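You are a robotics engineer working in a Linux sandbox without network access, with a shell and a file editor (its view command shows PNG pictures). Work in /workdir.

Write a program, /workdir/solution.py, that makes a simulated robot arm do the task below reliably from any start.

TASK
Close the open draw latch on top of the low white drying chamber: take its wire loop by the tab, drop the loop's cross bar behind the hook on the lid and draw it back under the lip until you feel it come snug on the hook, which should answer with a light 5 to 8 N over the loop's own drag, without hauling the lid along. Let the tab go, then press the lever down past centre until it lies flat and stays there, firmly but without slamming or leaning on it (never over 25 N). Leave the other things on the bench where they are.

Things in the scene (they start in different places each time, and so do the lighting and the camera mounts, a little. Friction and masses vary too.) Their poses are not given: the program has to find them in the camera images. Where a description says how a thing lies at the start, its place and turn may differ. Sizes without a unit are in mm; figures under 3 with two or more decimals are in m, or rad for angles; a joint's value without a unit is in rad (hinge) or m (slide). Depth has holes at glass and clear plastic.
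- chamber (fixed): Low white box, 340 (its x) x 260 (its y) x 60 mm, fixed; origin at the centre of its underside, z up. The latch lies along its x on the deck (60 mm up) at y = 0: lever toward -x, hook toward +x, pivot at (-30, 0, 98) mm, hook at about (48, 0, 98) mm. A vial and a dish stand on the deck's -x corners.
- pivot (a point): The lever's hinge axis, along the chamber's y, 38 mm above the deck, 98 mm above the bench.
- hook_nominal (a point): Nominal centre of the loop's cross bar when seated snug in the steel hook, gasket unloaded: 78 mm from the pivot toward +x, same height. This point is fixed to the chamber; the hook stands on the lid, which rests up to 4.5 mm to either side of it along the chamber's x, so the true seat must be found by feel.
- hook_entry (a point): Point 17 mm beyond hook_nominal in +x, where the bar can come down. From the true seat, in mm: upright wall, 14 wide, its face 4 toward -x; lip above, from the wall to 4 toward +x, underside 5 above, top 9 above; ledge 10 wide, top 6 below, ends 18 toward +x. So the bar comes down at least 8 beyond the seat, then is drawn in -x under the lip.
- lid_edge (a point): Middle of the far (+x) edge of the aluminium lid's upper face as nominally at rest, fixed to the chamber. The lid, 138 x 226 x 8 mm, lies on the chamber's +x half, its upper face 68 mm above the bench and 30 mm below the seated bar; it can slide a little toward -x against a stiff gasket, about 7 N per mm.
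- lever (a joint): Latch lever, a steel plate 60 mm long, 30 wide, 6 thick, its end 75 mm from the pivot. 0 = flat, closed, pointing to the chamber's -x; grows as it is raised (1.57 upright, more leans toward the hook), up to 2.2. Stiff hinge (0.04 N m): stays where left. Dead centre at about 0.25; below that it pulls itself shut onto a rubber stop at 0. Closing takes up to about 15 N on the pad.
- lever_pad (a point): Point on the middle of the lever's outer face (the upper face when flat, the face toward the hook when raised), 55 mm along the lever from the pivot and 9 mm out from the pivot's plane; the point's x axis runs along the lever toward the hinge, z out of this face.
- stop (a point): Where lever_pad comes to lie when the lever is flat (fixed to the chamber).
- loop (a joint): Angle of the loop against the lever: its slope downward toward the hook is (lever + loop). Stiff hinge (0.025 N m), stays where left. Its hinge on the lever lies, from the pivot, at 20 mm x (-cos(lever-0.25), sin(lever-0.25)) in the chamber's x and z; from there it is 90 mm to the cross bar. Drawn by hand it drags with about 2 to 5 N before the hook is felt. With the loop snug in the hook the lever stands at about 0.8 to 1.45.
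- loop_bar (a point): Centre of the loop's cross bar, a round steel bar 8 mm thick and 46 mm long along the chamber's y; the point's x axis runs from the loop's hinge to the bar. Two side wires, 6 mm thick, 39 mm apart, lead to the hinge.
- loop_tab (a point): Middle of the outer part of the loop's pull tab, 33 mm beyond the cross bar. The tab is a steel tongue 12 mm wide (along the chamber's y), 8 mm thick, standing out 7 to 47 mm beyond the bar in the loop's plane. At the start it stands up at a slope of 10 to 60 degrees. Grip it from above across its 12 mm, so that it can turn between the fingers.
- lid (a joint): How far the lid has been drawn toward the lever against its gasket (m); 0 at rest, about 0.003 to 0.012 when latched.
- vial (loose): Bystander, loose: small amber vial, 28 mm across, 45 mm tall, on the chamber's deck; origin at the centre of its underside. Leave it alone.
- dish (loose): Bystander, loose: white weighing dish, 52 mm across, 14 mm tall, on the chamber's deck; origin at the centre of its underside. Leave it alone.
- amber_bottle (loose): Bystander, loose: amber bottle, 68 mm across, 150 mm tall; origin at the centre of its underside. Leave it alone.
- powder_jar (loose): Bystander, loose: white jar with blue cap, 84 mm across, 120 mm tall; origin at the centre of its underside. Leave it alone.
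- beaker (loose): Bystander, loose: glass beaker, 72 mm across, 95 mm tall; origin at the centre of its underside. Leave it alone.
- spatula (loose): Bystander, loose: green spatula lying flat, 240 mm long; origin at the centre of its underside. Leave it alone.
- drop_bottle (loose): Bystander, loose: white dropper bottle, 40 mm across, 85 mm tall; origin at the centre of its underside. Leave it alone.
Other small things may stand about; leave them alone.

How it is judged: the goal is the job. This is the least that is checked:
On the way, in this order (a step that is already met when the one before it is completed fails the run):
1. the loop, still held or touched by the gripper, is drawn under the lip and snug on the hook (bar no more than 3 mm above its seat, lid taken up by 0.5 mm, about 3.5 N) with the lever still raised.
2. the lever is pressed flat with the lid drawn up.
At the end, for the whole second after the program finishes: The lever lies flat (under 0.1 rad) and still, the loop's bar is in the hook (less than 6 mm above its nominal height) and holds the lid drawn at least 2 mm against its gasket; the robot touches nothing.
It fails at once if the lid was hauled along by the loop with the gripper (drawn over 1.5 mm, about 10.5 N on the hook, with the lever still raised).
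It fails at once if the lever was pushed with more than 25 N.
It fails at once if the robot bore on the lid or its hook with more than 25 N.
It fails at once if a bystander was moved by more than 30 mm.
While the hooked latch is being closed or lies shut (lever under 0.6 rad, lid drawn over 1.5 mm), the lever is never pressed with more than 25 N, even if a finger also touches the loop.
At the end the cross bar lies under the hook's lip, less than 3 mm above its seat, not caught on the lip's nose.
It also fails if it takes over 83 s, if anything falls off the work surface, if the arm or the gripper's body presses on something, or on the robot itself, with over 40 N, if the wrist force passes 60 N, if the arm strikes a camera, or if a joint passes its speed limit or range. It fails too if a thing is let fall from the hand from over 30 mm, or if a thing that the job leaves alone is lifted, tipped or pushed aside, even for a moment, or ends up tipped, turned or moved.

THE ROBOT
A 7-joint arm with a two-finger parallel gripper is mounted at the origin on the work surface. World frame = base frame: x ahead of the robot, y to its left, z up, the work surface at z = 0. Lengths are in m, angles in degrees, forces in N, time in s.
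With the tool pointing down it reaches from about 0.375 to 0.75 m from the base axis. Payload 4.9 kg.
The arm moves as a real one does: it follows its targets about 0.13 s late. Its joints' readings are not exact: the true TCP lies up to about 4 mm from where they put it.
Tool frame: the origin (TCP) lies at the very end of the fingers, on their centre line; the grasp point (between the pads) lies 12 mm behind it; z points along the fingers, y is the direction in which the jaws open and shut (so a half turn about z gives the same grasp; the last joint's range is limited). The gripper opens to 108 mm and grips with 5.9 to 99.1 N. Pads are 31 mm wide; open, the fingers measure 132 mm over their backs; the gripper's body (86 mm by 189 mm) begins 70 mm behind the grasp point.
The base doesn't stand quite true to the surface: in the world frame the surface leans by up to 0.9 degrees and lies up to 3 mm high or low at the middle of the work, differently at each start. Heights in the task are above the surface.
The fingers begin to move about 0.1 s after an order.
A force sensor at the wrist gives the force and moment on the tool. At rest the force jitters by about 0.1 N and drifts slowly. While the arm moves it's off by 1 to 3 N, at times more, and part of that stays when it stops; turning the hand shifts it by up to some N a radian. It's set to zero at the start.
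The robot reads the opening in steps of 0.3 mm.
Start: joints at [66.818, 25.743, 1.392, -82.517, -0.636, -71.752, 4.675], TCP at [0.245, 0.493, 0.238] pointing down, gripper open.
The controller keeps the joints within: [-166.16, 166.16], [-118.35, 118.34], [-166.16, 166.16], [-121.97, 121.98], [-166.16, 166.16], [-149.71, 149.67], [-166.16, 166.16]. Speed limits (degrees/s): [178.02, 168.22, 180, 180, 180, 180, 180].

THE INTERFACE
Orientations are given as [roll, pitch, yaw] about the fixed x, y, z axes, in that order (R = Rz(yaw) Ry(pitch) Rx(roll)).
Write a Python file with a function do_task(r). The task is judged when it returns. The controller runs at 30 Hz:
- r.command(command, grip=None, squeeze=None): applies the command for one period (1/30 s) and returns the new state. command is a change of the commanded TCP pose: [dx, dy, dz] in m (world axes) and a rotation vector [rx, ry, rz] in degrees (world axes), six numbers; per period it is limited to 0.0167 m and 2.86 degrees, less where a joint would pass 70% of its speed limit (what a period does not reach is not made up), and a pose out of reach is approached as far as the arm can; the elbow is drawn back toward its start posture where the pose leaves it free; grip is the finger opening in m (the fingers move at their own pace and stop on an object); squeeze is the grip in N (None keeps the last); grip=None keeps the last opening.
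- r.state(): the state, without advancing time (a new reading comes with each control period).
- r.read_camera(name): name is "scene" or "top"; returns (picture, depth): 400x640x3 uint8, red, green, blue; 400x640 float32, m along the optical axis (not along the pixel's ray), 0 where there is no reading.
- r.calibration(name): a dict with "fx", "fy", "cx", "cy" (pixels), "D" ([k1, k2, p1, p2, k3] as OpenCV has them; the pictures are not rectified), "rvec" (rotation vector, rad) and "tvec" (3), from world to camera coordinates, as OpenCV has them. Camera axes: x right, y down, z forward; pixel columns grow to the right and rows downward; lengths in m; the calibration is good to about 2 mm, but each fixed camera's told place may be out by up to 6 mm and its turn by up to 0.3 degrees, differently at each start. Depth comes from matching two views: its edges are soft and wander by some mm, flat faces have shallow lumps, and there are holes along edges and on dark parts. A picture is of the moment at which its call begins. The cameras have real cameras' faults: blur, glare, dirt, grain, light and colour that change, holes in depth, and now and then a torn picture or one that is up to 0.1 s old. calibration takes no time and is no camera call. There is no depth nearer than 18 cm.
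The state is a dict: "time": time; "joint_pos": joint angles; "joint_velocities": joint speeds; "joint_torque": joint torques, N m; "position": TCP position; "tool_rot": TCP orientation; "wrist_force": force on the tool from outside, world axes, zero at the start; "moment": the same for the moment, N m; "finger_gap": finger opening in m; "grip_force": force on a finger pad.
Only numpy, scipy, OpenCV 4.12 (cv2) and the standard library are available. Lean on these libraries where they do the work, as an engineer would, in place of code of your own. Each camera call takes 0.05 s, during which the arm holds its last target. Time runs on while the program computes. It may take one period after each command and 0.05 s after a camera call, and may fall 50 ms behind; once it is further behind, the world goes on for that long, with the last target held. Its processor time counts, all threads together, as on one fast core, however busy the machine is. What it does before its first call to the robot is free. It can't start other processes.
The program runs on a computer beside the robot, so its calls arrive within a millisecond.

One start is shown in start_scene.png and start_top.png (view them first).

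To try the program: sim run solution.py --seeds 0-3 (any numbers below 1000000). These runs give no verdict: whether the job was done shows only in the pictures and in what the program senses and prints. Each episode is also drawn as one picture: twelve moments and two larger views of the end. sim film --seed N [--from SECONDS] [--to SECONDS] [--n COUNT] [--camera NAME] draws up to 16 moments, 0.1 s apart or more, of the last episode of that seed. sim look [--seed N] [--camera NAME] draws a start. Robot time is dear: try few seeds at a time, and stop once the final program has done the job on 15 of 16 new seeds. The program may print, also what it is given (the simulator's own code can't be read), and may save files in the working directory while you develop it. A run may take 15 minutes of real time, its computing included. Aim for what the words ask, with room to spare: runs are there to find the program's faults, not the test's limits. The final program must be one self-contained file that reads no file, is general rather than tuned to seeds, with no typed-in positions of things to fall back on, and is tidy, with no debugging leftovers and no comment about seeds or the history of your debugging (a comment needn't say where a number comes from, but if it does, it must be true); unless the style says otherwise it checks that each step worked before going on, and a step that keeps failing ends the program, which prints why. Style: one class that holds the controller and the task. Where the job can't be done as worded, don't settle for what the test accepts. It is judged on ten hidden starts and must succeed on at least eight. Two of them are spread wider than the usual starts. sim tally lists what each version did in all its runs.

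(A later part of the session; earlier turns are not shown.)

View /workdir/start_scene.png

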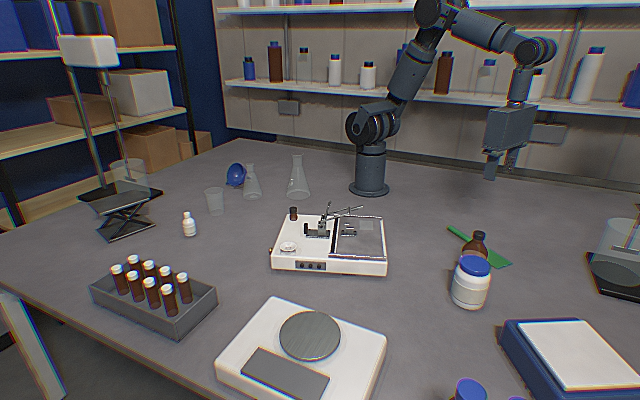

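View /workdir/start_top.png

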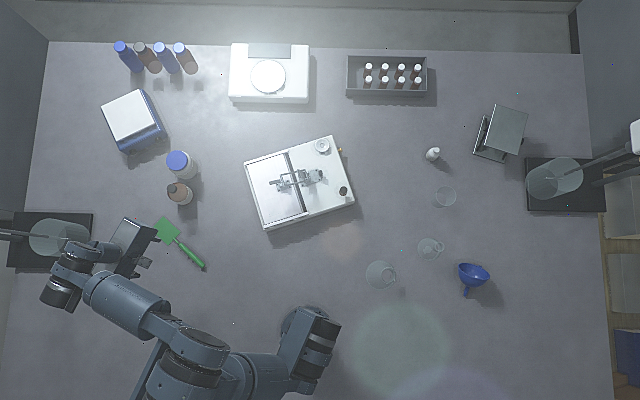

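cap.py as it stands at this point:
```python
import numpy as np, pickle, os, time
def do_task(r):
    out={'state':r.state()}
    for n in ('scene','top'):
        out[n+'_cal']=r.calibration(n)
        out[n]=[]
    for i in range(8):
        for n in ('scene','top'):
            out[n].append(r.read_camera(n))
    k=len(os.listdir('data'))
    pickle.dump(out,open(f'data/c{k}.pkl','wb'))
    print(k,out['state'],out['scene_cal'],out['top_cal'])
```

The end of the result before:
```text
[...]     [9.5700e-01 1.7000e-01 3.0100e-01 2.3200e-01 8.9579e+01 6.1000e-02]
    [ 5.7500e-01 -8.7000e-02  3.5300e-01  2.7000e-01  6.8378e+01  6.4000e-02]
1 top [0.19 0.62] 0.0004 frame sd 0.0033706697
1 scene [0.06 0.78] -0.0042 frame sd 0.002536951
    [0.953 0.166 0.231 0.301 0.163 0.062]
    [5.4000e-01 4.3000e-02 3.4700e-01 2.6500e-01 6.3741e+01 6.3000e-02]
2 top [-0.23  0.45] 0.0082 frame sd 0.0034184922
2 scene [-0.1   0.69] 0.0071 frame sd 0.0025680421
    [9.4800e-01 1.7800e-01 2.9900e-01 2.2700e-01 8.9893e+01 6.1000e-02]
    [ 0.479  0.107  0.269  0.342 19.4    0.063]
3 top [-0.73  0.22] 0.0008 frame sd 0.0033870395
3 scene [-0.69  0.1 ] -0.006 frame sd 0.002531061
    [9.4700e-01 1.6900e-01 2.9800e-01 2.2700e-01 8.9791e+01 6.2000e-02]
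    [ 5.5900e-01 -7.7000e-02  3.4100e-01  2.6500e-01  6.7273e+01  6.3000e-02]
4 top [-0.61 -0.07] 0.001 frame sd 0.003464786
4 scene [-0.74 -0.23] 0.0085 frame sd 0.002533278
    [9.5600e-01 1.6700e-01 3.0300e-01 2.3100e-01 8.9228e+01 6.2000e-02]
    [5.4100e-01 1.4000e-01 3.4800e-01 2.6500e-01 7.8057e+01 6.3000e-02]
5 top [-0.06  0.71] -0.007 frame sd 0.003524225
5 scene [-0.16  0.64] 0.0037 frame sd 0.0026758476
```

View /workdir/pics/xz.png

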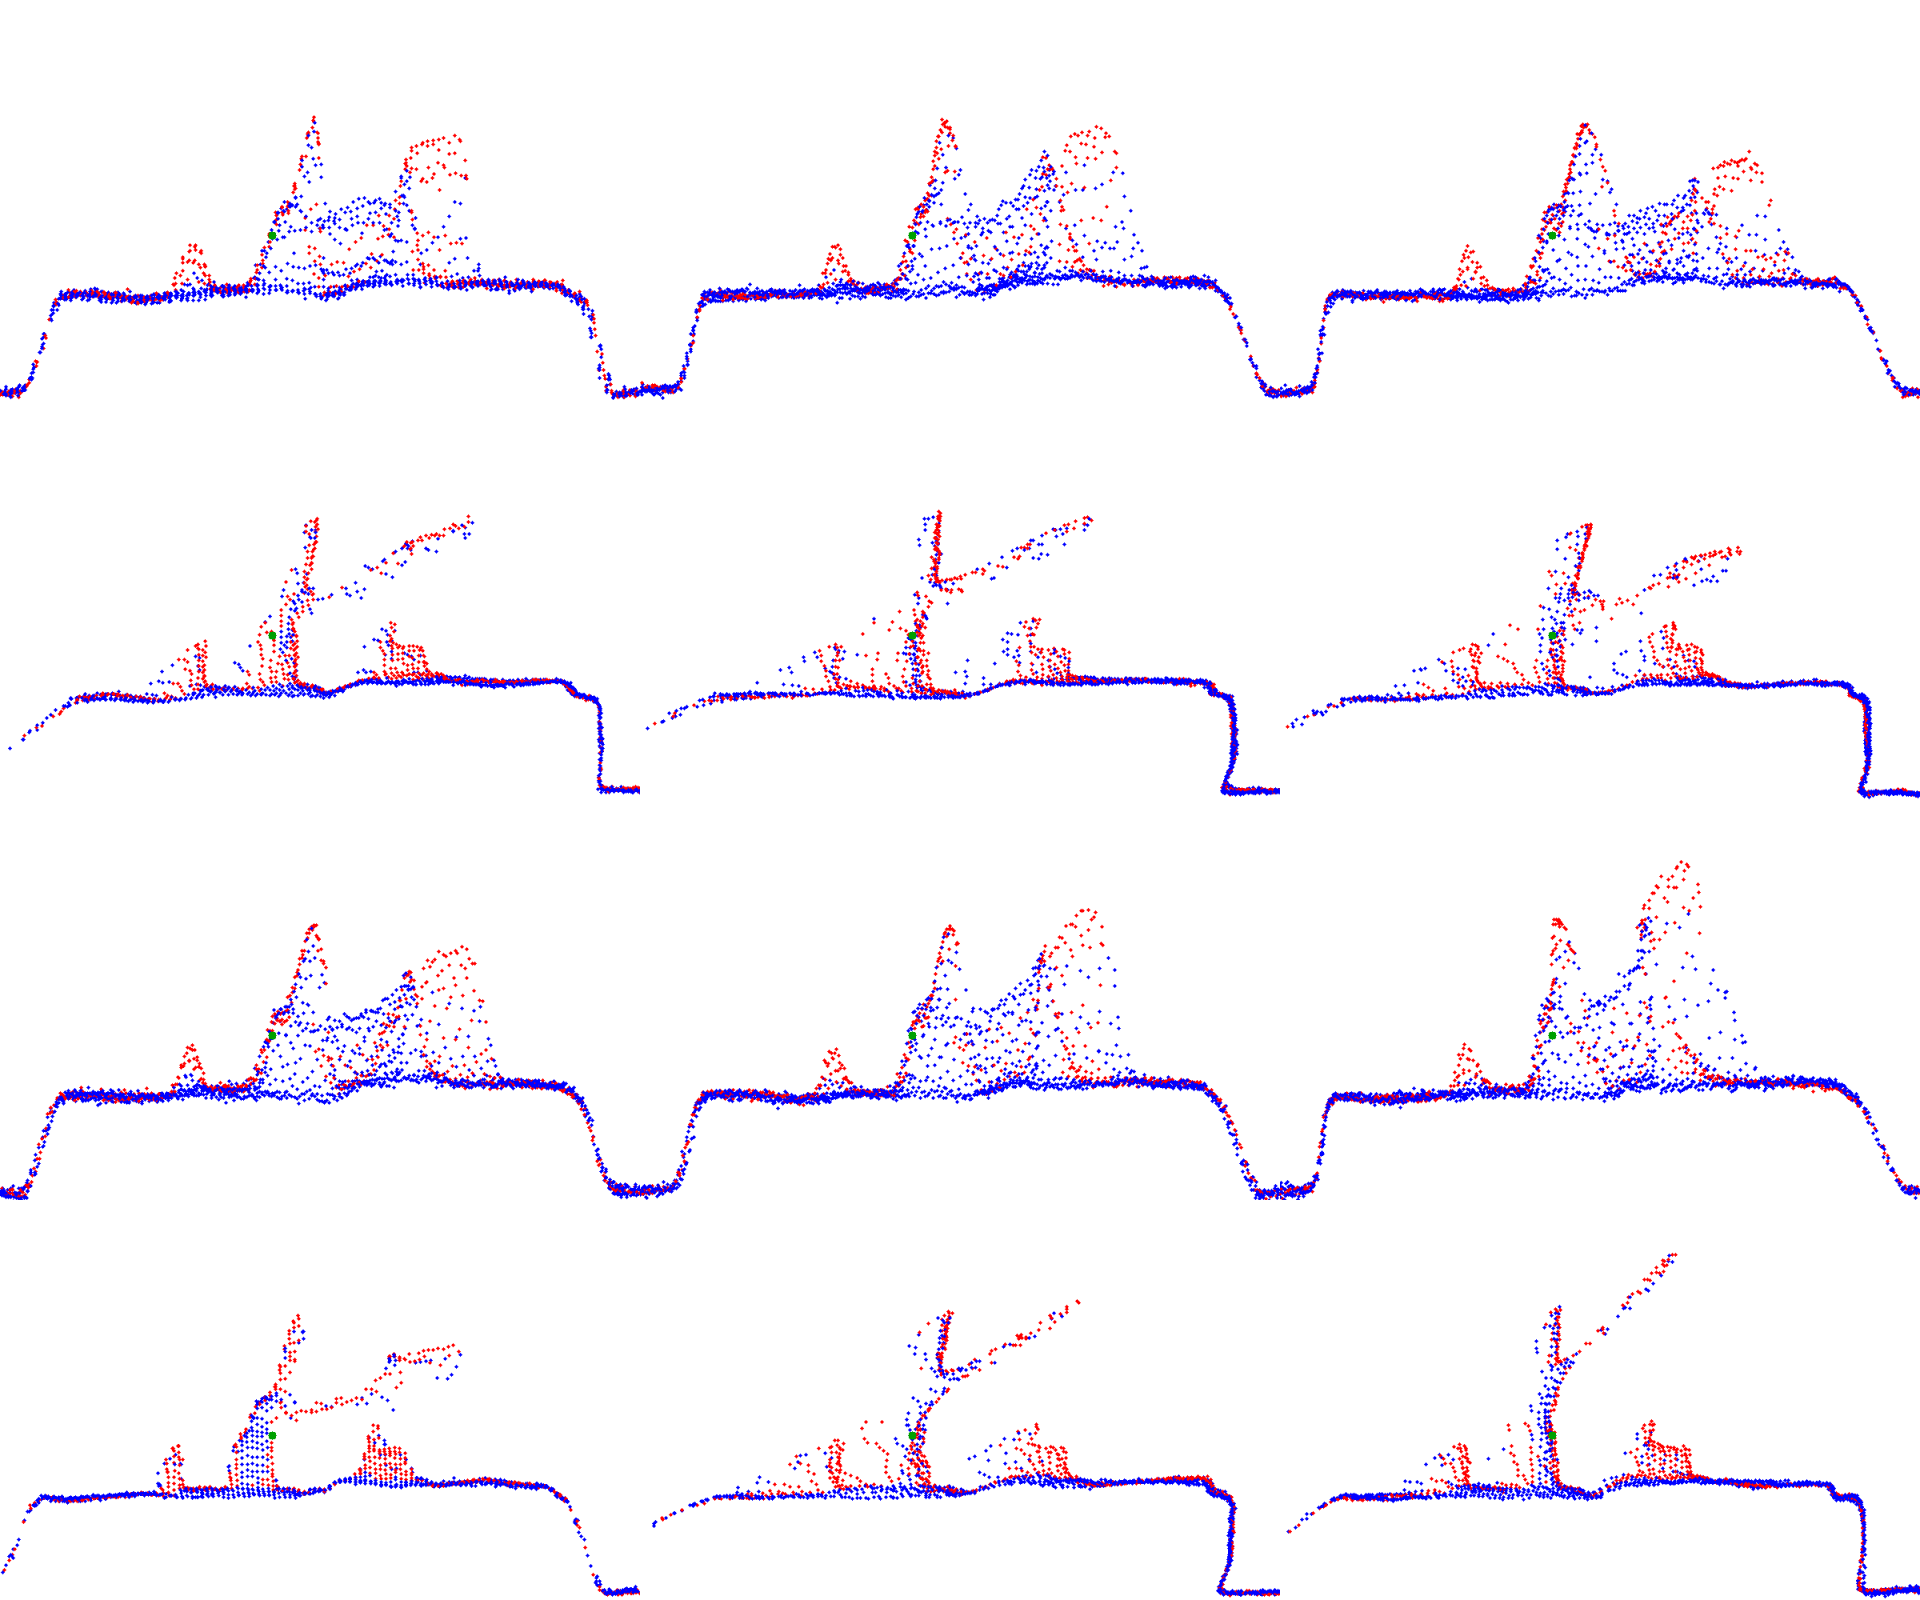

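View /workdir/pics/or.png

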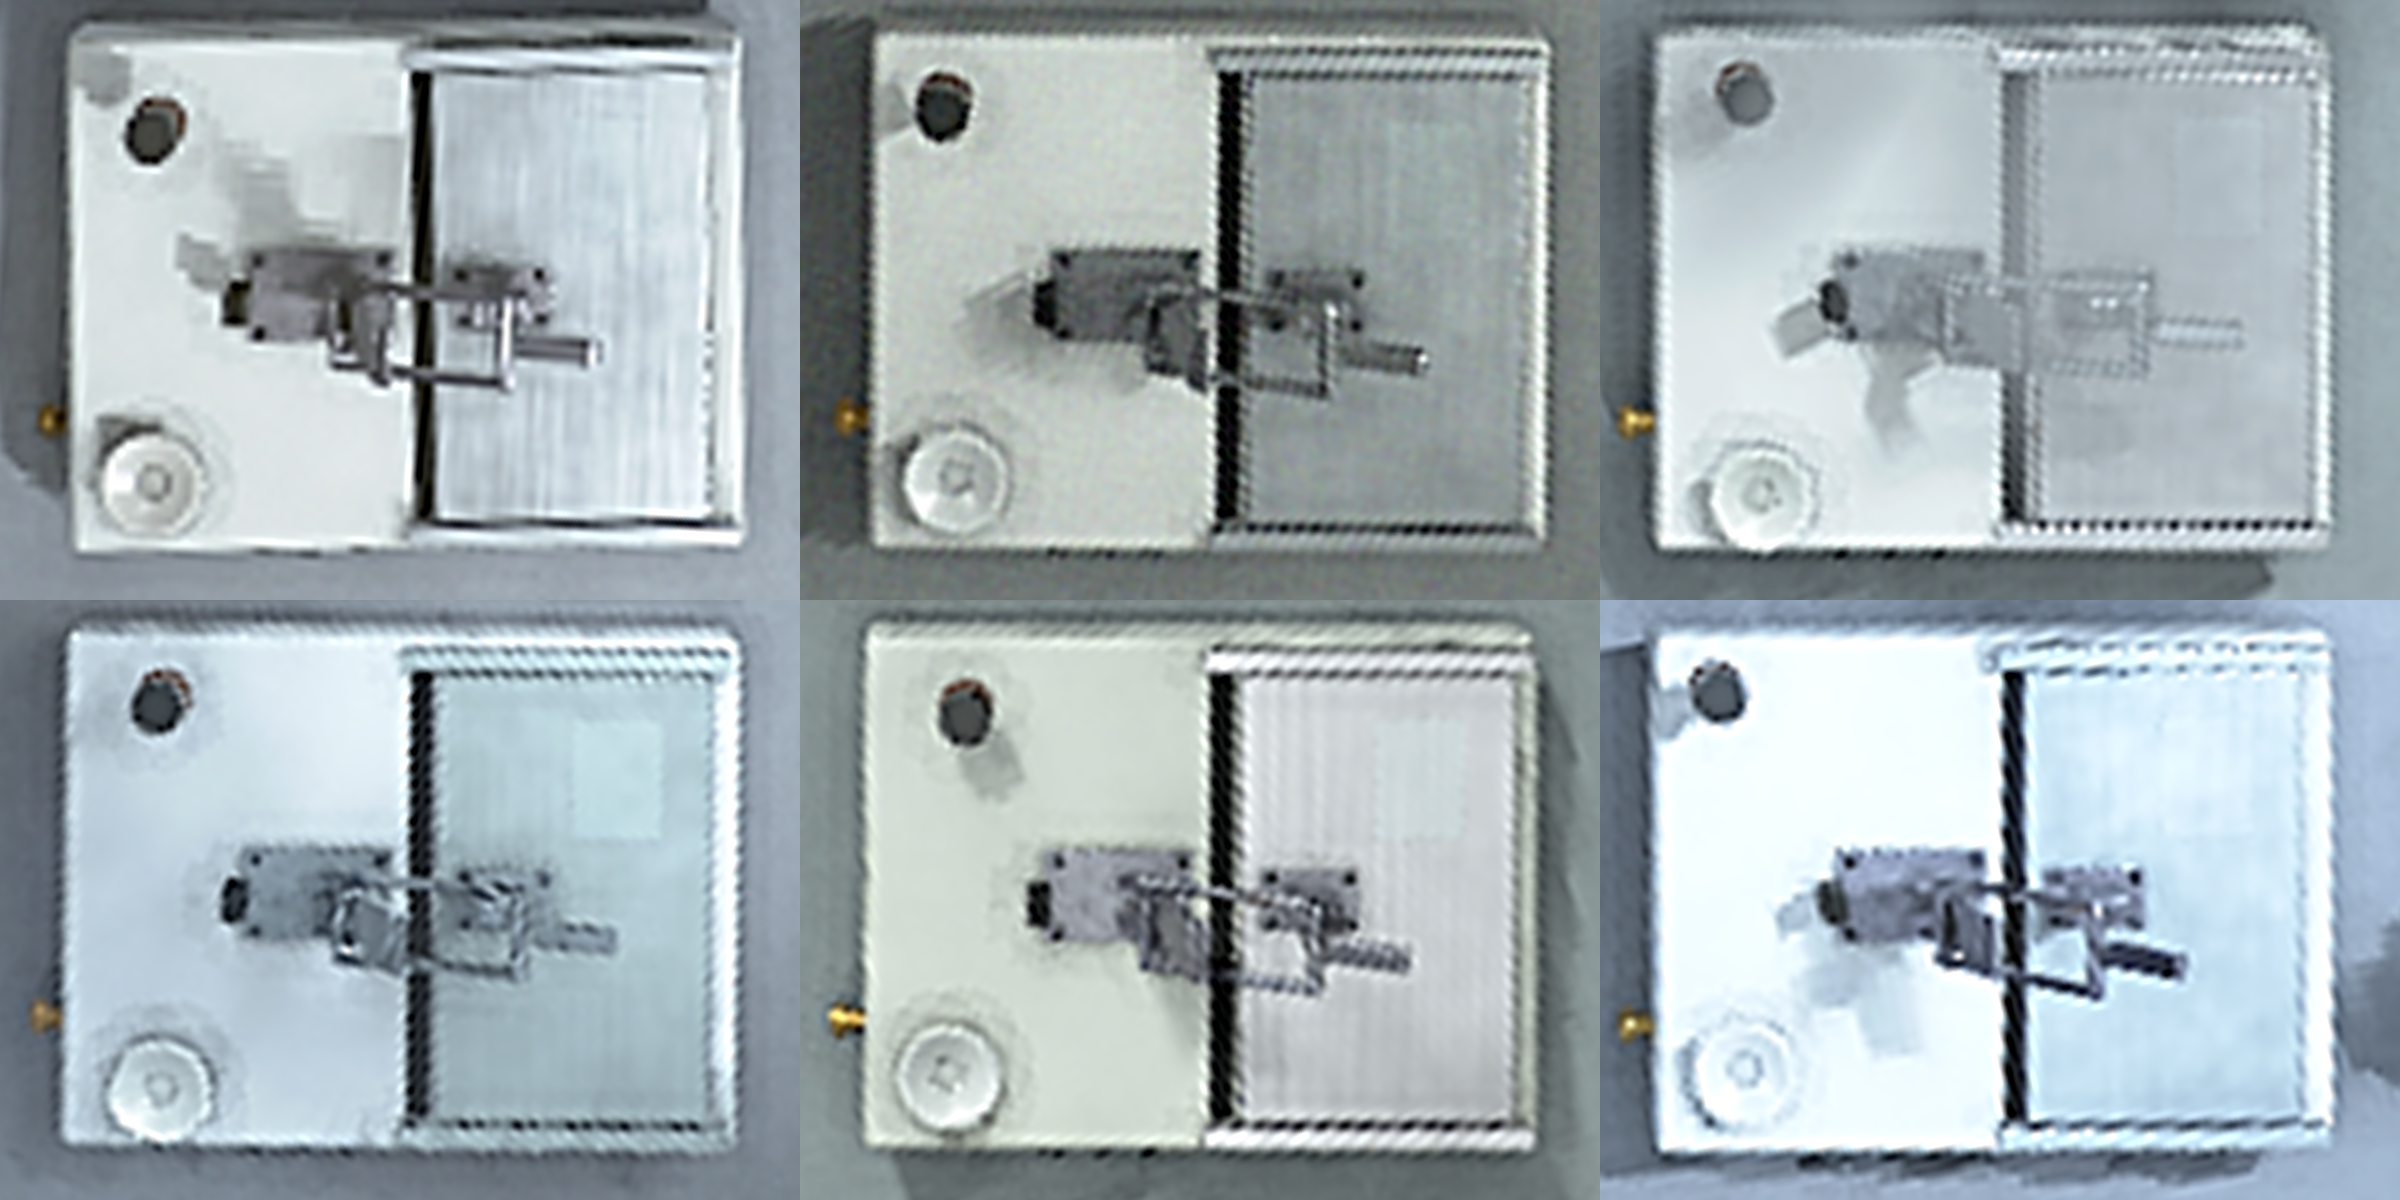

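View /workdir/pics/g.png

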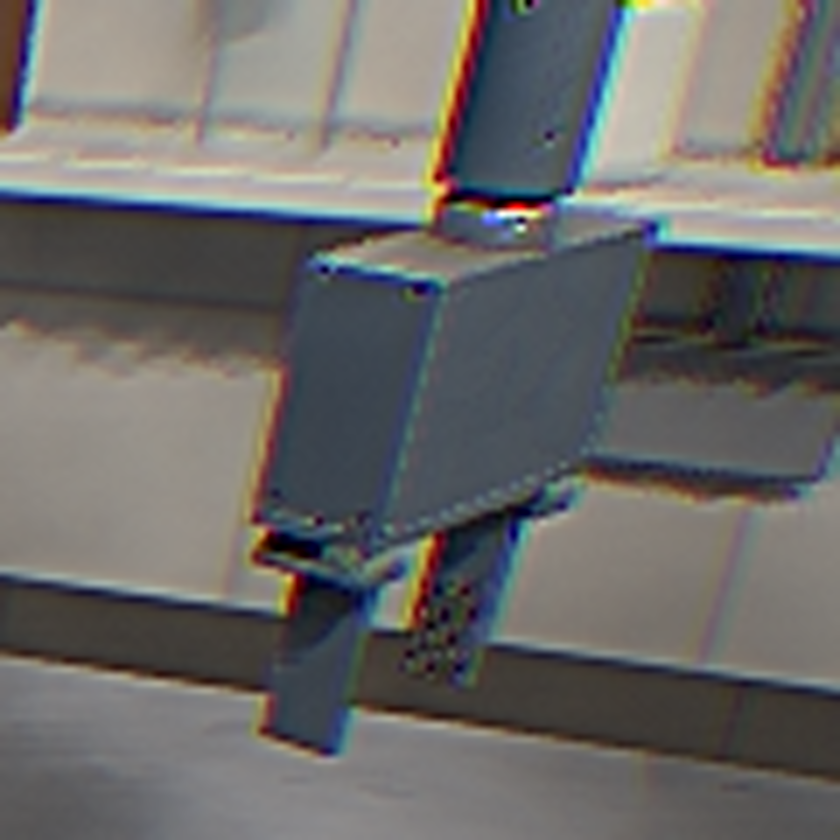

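```bash
cd /workdir; cat > vis.py <<'E'
import cv2
import numpy as np
from scipy.ndimage import map_coordinates
from scipy.optimize import minimize
from scipy.spatial.transform import Rotation

MM = 1e-3
HALF_X, HALF_Y, DECK_Z, LID_Z = 170.0, 130.0, 60.0, 68.0
PIVOT = np.array([-30.0, 0.0, 98.0])
CRANK, DEAD_CENTRE, LOOP_LENGTH = 20.0, 0.25, 90.0
EX, EY, EZ = np.eye(3)

class Stop(Exception): pass

class V:
    def __init__(s, r): s.r=r

    def take_view(self, name, frames=8):
        cal = self.r.calibration(name)
        shots = [self.r.read_camera(name) for _ in range(frames)]
        grey = np.sort([cv2.cvtColor(p, cv2.COLOR_RGB2GRAY) for p, _ in shots], axis=0)
        grey = grey[frames // 4:frames - frames // 4].mean(axis=0)
        depths = np.sort([d for _, d in shots], axis=0)
        valid = (depths > 0).sum(axis=0)
        middle = np.minimum(frames - (valid + 1) // 2, frames - 1)
        depth = np.take_along_axis(depths, middle[None], axis=0)[0] / MM
        K = np.array([[cal["fx"], 0, cal["cx"]], [0, cal["fy"], cal["cy"]], [0, 0, 1]])
        grey = cv2.undistort(grey.astype(np.float32), K, np.asarray(cal["D"], float))
        R = Rotation.from_rotvec(cal["rvec"]).as_matrix()
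        t = np.asarray(cal["tvec"]) / MM
        v, u = np.indices(depth.shape)
        rays = np.dstack([u, v, np.ones_like(u)]) @ np.linalg.inv(K).T
        cloud = (rays * depth[..., None] - t) @ R
        reach = np.linalg.norm(cloud[..., :2], axis=2)
        bench = cloud[(depth > 0) & (abs(cloud[..., 2]) < 30) & (cloud[..., 0] > 200) & (reach < 900)][::5]
        A = np.c_[bench[:, :2], np.ones(len(bench))]
        plane = np.array([0, 0, np.median(bench[:, 2])])
        for band in (20, 12, 8, 6):
            near = abs(A @ plane - bench[:, 2]) < band
            plane = np.linalg.lstsq(A[near], bench[near, 2], rcond=None)[0]
        height = np.where(depth > 0, cloud[..., 2] - cloud[..., :2] @ plane[:2] - plane[2], np.nan)
        smooth = cv2.GaussianBlur(np.log(grey + 20), (0, 0), 0.6)
        return dict(K=K, R=R, t=t, depth=depth, cloud=cloud, plane=plane, height=height, grey=grey, smooth=smooth)

    @staticmethod
    def chamber_frame(plane, pose):
        x, y, yaw = pose
        up = np.array([-plane[0], -plane[1], 1.0])
        up /= np.linalg.norm(up)
        along = np.array([np.cos(yaw), np.sin(yaw), plane[0] * np.cos(yaw) + plane[1] * np.sin(yaw)])
        along /= np.linalg.norm(along)
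        return np.c_[along, np.cross(up, along), up], np.array([x, y, plane @ [x, y, 1]])

    def project(self, view, pose, points):
        axes, origin = self.chamber_frame(view["plane"], pose)
        q = points @ (view["K"] @ view["R"] @ axes).T + view["K"] @ (view["R"] @ origin + view["t"])
        return q[..., :2] / q[..., 2:], q[..., 2]

    @staticmethod
    def sample(image, pixels, order=1):
        return map_coordinates(image, [pixels[..., 1], pixels[..., 0]], order=order, mode="nearest")

    def edge_contrast(self, view, pose, segments, count):
        ends, _ = self.project(view, pose, segments)
        a, b = ends[..., :1, :], ends[..., 1:, :]
        pixels = a + (b - a) * np.linspace(0.08, 0.92, count)[:, None]
        length = np.linalg.norm(b - a, axis=-1, keepdims=True) + 1e-6
        across = 0.6 * (b - a)[..., ::-1] * [1, -1] / length
        step = self.sample(view["smooth"], pixels + across) - self.sample(view["smooth"], pixels - across)
        return abs(step.mean(axis=-1)), length[..., 0, 0]

    def find_chamber(self, top):
        height, cloud = top["height"], top["cloud"]
        raised = cv2.morphologyEx((height > 45).astype(np.uint8), cv2.MORPH_CLOSE, np.ones((3, 3)))
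        raised = cv2.morphologyEx(raised, cv2.MORPH_OPEN, np.ones((7, 7)))
        count, labels = cv2.connectedComponents(raised)
        best = None
        for i in range(1, count):
            deck = cloud[(labels == i) & (height > 45) & (height < 78)][:, :2]
            if len(deck) < 2000:
                continue
            centre, (a, b), angle = cv2.minAreaRect(deck.astype(np.float32))
            misfit = abs(max(a, b) - 2 * HALF_X) + abs(min(a, b) - 2 * HALF_Y)
            if misfit < 45 and (best is None or misfit < best[0]):
                best = misfit, np.array(centre), np.radians(angle + 90 * (a < b)), labels == i
        if best is None:
            raise Stop("no box of the chamber's size in the top view")
        _, centre, yaw, blob = best
        x = (cloud[..., :2] - centre) @ [np.cos(yaw), np.sin(yaw)]
        if np.nanmedian(height[blob & (x > 30)]) < np.nanmedian(height[blob & (x < -30)]):
            yaw += np.pi
        return np.array([*centre, yaw])

    def fit_chamber(self, view, pose):
        axes, origin = self.chamber_frame(view["plane"], pose)
        eye = (-view["t"] @ view["R"] - origin) @ axes
        corners = np.array([[1, -1], [1, 1], [-1, 1], [-1, -1], [1, -1]]) * [HALF_X, HALF_Y]
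        segments = []
        for a, b in zip(corners, corners[1:]):
            middle = (a + b) / 2
            faces_camera = (eye[:2] - middle) @ middle > 0
            stations = np.linspace(a, b, 5)
            for z in (0, DECK_Z) if faces_camera else (DECK_Z,):
                segments += [[[*p, z], [*q, z]] for p, q in zip(stations, stations[1:])]
        segments = np.array(segments)
        scale = np.array([1, 1, 1 / HALF_X])
        def cost(shift):
            return -np.sqrt(self.edge_contrast(view, pose + shift * scale, segments, 16)[0] + 0.02).sum()
        steps = np.arange(-21, 22, 3.0)
        grid = [np.array([x, y, w]) for x in steps for y in steps for w in (-3, 0, 3)]
        start = min(grid, key=cost)
        best = minimize(cost, start, method="Nelder-Mead", options=dict(initial_simplex=start + np.r_[np.zeros((1, 3)), 1.5 * np.eye(3)], xatol=0.05, fatol=1e-3))
        view['seg']=segments
        return pose + best.x * scale

    @staticmethod
    def hinge(lever):
        a = np.asarray(lever)[..., None] - DEAD_CENTRE
        return PIVOT + CRANK * (-np.cos(a) * EX + np.sin(a) * EZ)

    @staticmethod
    def on_lever(lever, points):
        c, s = np.cos(lever), np.sin(lever)
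        return PIVOT + np.asarray(points) @ np.array([[-c, 0, s], [0, 1, 0], [s, 0, c]])

    def on_loop(self, lever, slope, points):
        c, s = np.cos(slope), np.sin(slope)
        return self.hinge(lever) + np.asarray(points) @ np.array([[c, 0, s], [0, 1, 0], [-s, 0, c]])

    def outline(self, view, pose, place, box):
        """silhouette"""
        corners = place(np.array([[x, y, z] for x in box[0] for y in box[1] for z in box[2]], float))
        pixels, _ = self.project(view, pose, corners)
        hull = cv2.convexHull(pixels.astype(np.float32), returnPoints=False)[:, 0]
        return np.stack([corners[hull], corners[np.roll(hull, 1)]], axis=1)
E
cat > t1.py <<'E'
import pickle,sys,time,glob
from vis import *
class R:
    def __init__(s,k): s.D=pickle.load(open(f'data/c{k}.pkl','rb')); s.i={'top':0,'scene':0}
    def calibration(s,n): return s.D[n+'_cal']
    def read_camera(s,n): s.i[n]+=1; return s.D[n][s.i[n]%8]
LEVER=((15,75),(-15,15),(3,9)); TAB=((97,137),(-6,6),(-4,4)); BAR=((87,93),(-23,23),(-3,3))
W1=((10,88),(17,22),(-2.5,2.5));W2=((10,88),(-22,-17),(-2.5,2.5))
def pts(b,n): return np.array([[x,y,z] for x in np.linspace(*b[0],n[0]) for y in np.linspace(*b[1],n[1]) for z in [np.mean(b[2])]])
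LP=pts(((30,73),(-12,12),(6,6)),(10,5)); TP=np.r_[pts(((98,135),(-4,4),(0,0)),(14,3)),pts(((90,90),(-20,20),(0,0)),(1,12)),pts(((30,85),(-19.5,19.5),(0,0)),(10,2))]
tiles=[];maps=[]
for k in range(6):
    v=V(R(k)); t0=time.time()
    views=[v.take_view(n) for n in('top','scene')]; t1=time.time()
    p0=v.find_chamber(views[0]); poses=[v.fit_chamber(w,p0) for w in views]; t2=time.time()
    print(k,[np.round([p[0],p[1],np.degrees(p[2])],1) for p in [p0]+poses],round(t1-t0,2),round(t2-t1,2))
    Ls=np.arange(1.3,2.21,.025); Ss=np.radians(np.arange(4,66,1.))
    res=[];tot=0
    for w,p in zip(views,poses):
        def ds(P):
            px,d=v.project(w,p,P); m=v.sample(w['depth'],px,0)
            return np.where(m>0,np.exp(-((m-d)/20)**2),.3).mean()
        def es(place,boxes):
            c,l=v.edge_contrast(w,p,np.concatenate([v.outline(w,p,place,b) for b in boxes]),10)
            return (np.sqrt(c+.02)*l).sum()/l.sum()
        dl=np.array([ds(v.on_lever(L,LP)) for L in Ls]); el=np.array([es(lambda q:v.on_lever(L,q),[((30,75),)+LEVER[1:]]) for L in Ls])
        D=np.array([[ds(v.on_loop(L,S,TP)) for S in Ss] for L in Ls]); E=np.array([[es(lambda q:v.on_loop(L,S,q),[TAB,BAR,W1,W2]) for S in Ss] for L in Ls])
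        for nm,M in(('d',D+dl[:,None]),('e',E+el[:,None]),('de',D+dl[:,None]+3*(E+el[:,None]))):
            i,j=np.unravel_index(M.argmax(),M.shape); print('    ',nm,round(Ls[i],2),np.degrees(Ss[j]).round(1),M.max().round(2),end='')
        print(); tot=tot+M
    i,j=np.unravel_index(tot.argmax(),M.shape); L,S=Ls[i],Ss[j]; print('   both',L,np.degrees(S))
    col=[]
    for w,p in zip(views,poses):
        c=v.project(w,p,np.array([30,0,100.]))[0].astype(int)-[70,55]; Z=6
        im=cv2.cvtColor(cv2.resize(w['grey'][c[1]:c[1]+120,c[0]:c[0]+140].astype(np.uint8),None,fx=Z,fy=Z,interpolation=cv2.INTER_CUBIC),cv2.COLOR_GRAY2BGR)
        sg=np.concatenate([w['seg'],v.outline(w,p,lambda q:v.on_lever(L,q),LEVER)]+[v.outline(w,p,lambda q:v.on_loop(L,S,q),b) for b in(TAB,BAR,W1,W2)])
        for a,b in ((v.project(w,p,sg)[0]-c+.5)*Z-.5).round().astype(int): cv2.line(im,tuple(a.tolist()),tuple(b.tolist()),(0,0,255),1)
        col.append(im)
    tiles.append(np.vstack(col))
cv2.imwrite('pics/o1.png',np.hstack(tiles[:3]));cv2.imwrite('pics/o2.png',np.hstack(tiles[3:]))
E
python3 t1.py
```

View /workdir/pics/o1.png

View /workdir/pics/o2.png

```text
0 [array([585. , -81.2,  94.5]), array([584.9, -79.8,  94.7]), array([578.1, -74.8,  94.9])] 0.15 0.19
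     d 1.8 21.0 1.28     e 2.0 63.0 1.05     de 1.8 22.0 4.11
     d 1.72 23.0 1.4     e 1.72 23.0 1.15     de 1.72 23.0 4.87
   both 1.7999999999999983 23.0
1 [array([574.7, -84.1,  68.2]), array([572.8, -80.8,  68. ]), array([563.4, -94.2,  68. ])] 0.15 0.18
     d 1.7 24.0 1.16     e 1.45 65.0 0.99     de 1.72 64.0 3.5
     d 2.0 24.0 1.54     e 1.95 23.0 1.07     de 1.95 23.0 4.67
   both 1.9499999999999977 24.000000000000004
2 [array([537.7,  41.2,  63.7]), array([535.8,  42.7,  63.8]), array([525.4,  36.7,  63.5])] 0.12 0.2
     d 1.8 11.0 1.39     e 1.35 65.0 0.46     de 1.8 13.0 2.74
     d 2.0 14.0 1.18     e 1.92 11.0 1.08     de 1.92 11.0 4.26
   both 1.9249999999999978 11.0
3 [array([477.7, 106.1, 109. ]), array([472.5, 105.4, 108.7]), array([488.1, 100.8, 108.6])] 0.12 0.18
     d 1.82 14.0 1.15     e 1.57 61.0 0.89     de 1.9 65.0 3.19
     d 1.8 19.0 1.23     e 1.82 19.0 1.03     de 1.82 19.0 4.27
   both 1.7999999999999983 19.0
4 [array([557.3, -76.3,  66.9]), array([552.7, -74. ,  67.1]), array([539.2, -82.2,  66.9])] 0.12 0.19
     d 1.77 27.0 1.1     e 1.97 65.0 0.98     de 1.82 65.0 3.57
     d 1.87 29.0 0.93     e 1.87 26.0 1.08     de 1.87 26.0 4.02
   both 1.849999999999998 26.0
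5 [array([540.8, 138.8,  78.3]), array([538.1, 139.2,  78.5]), array([538.6, 138.5,  79.5])] 0.11 0.19
     d 1.55 44.0 1.01     e 1.37 49.0 1.09     de 1.6 47.0 3.91
     d 1.57 48.0 1.41     e 1.55 48.0 0.98     de 1.55 48.0 4.3
   both 1.5499999999999992 48.00000000000001
```

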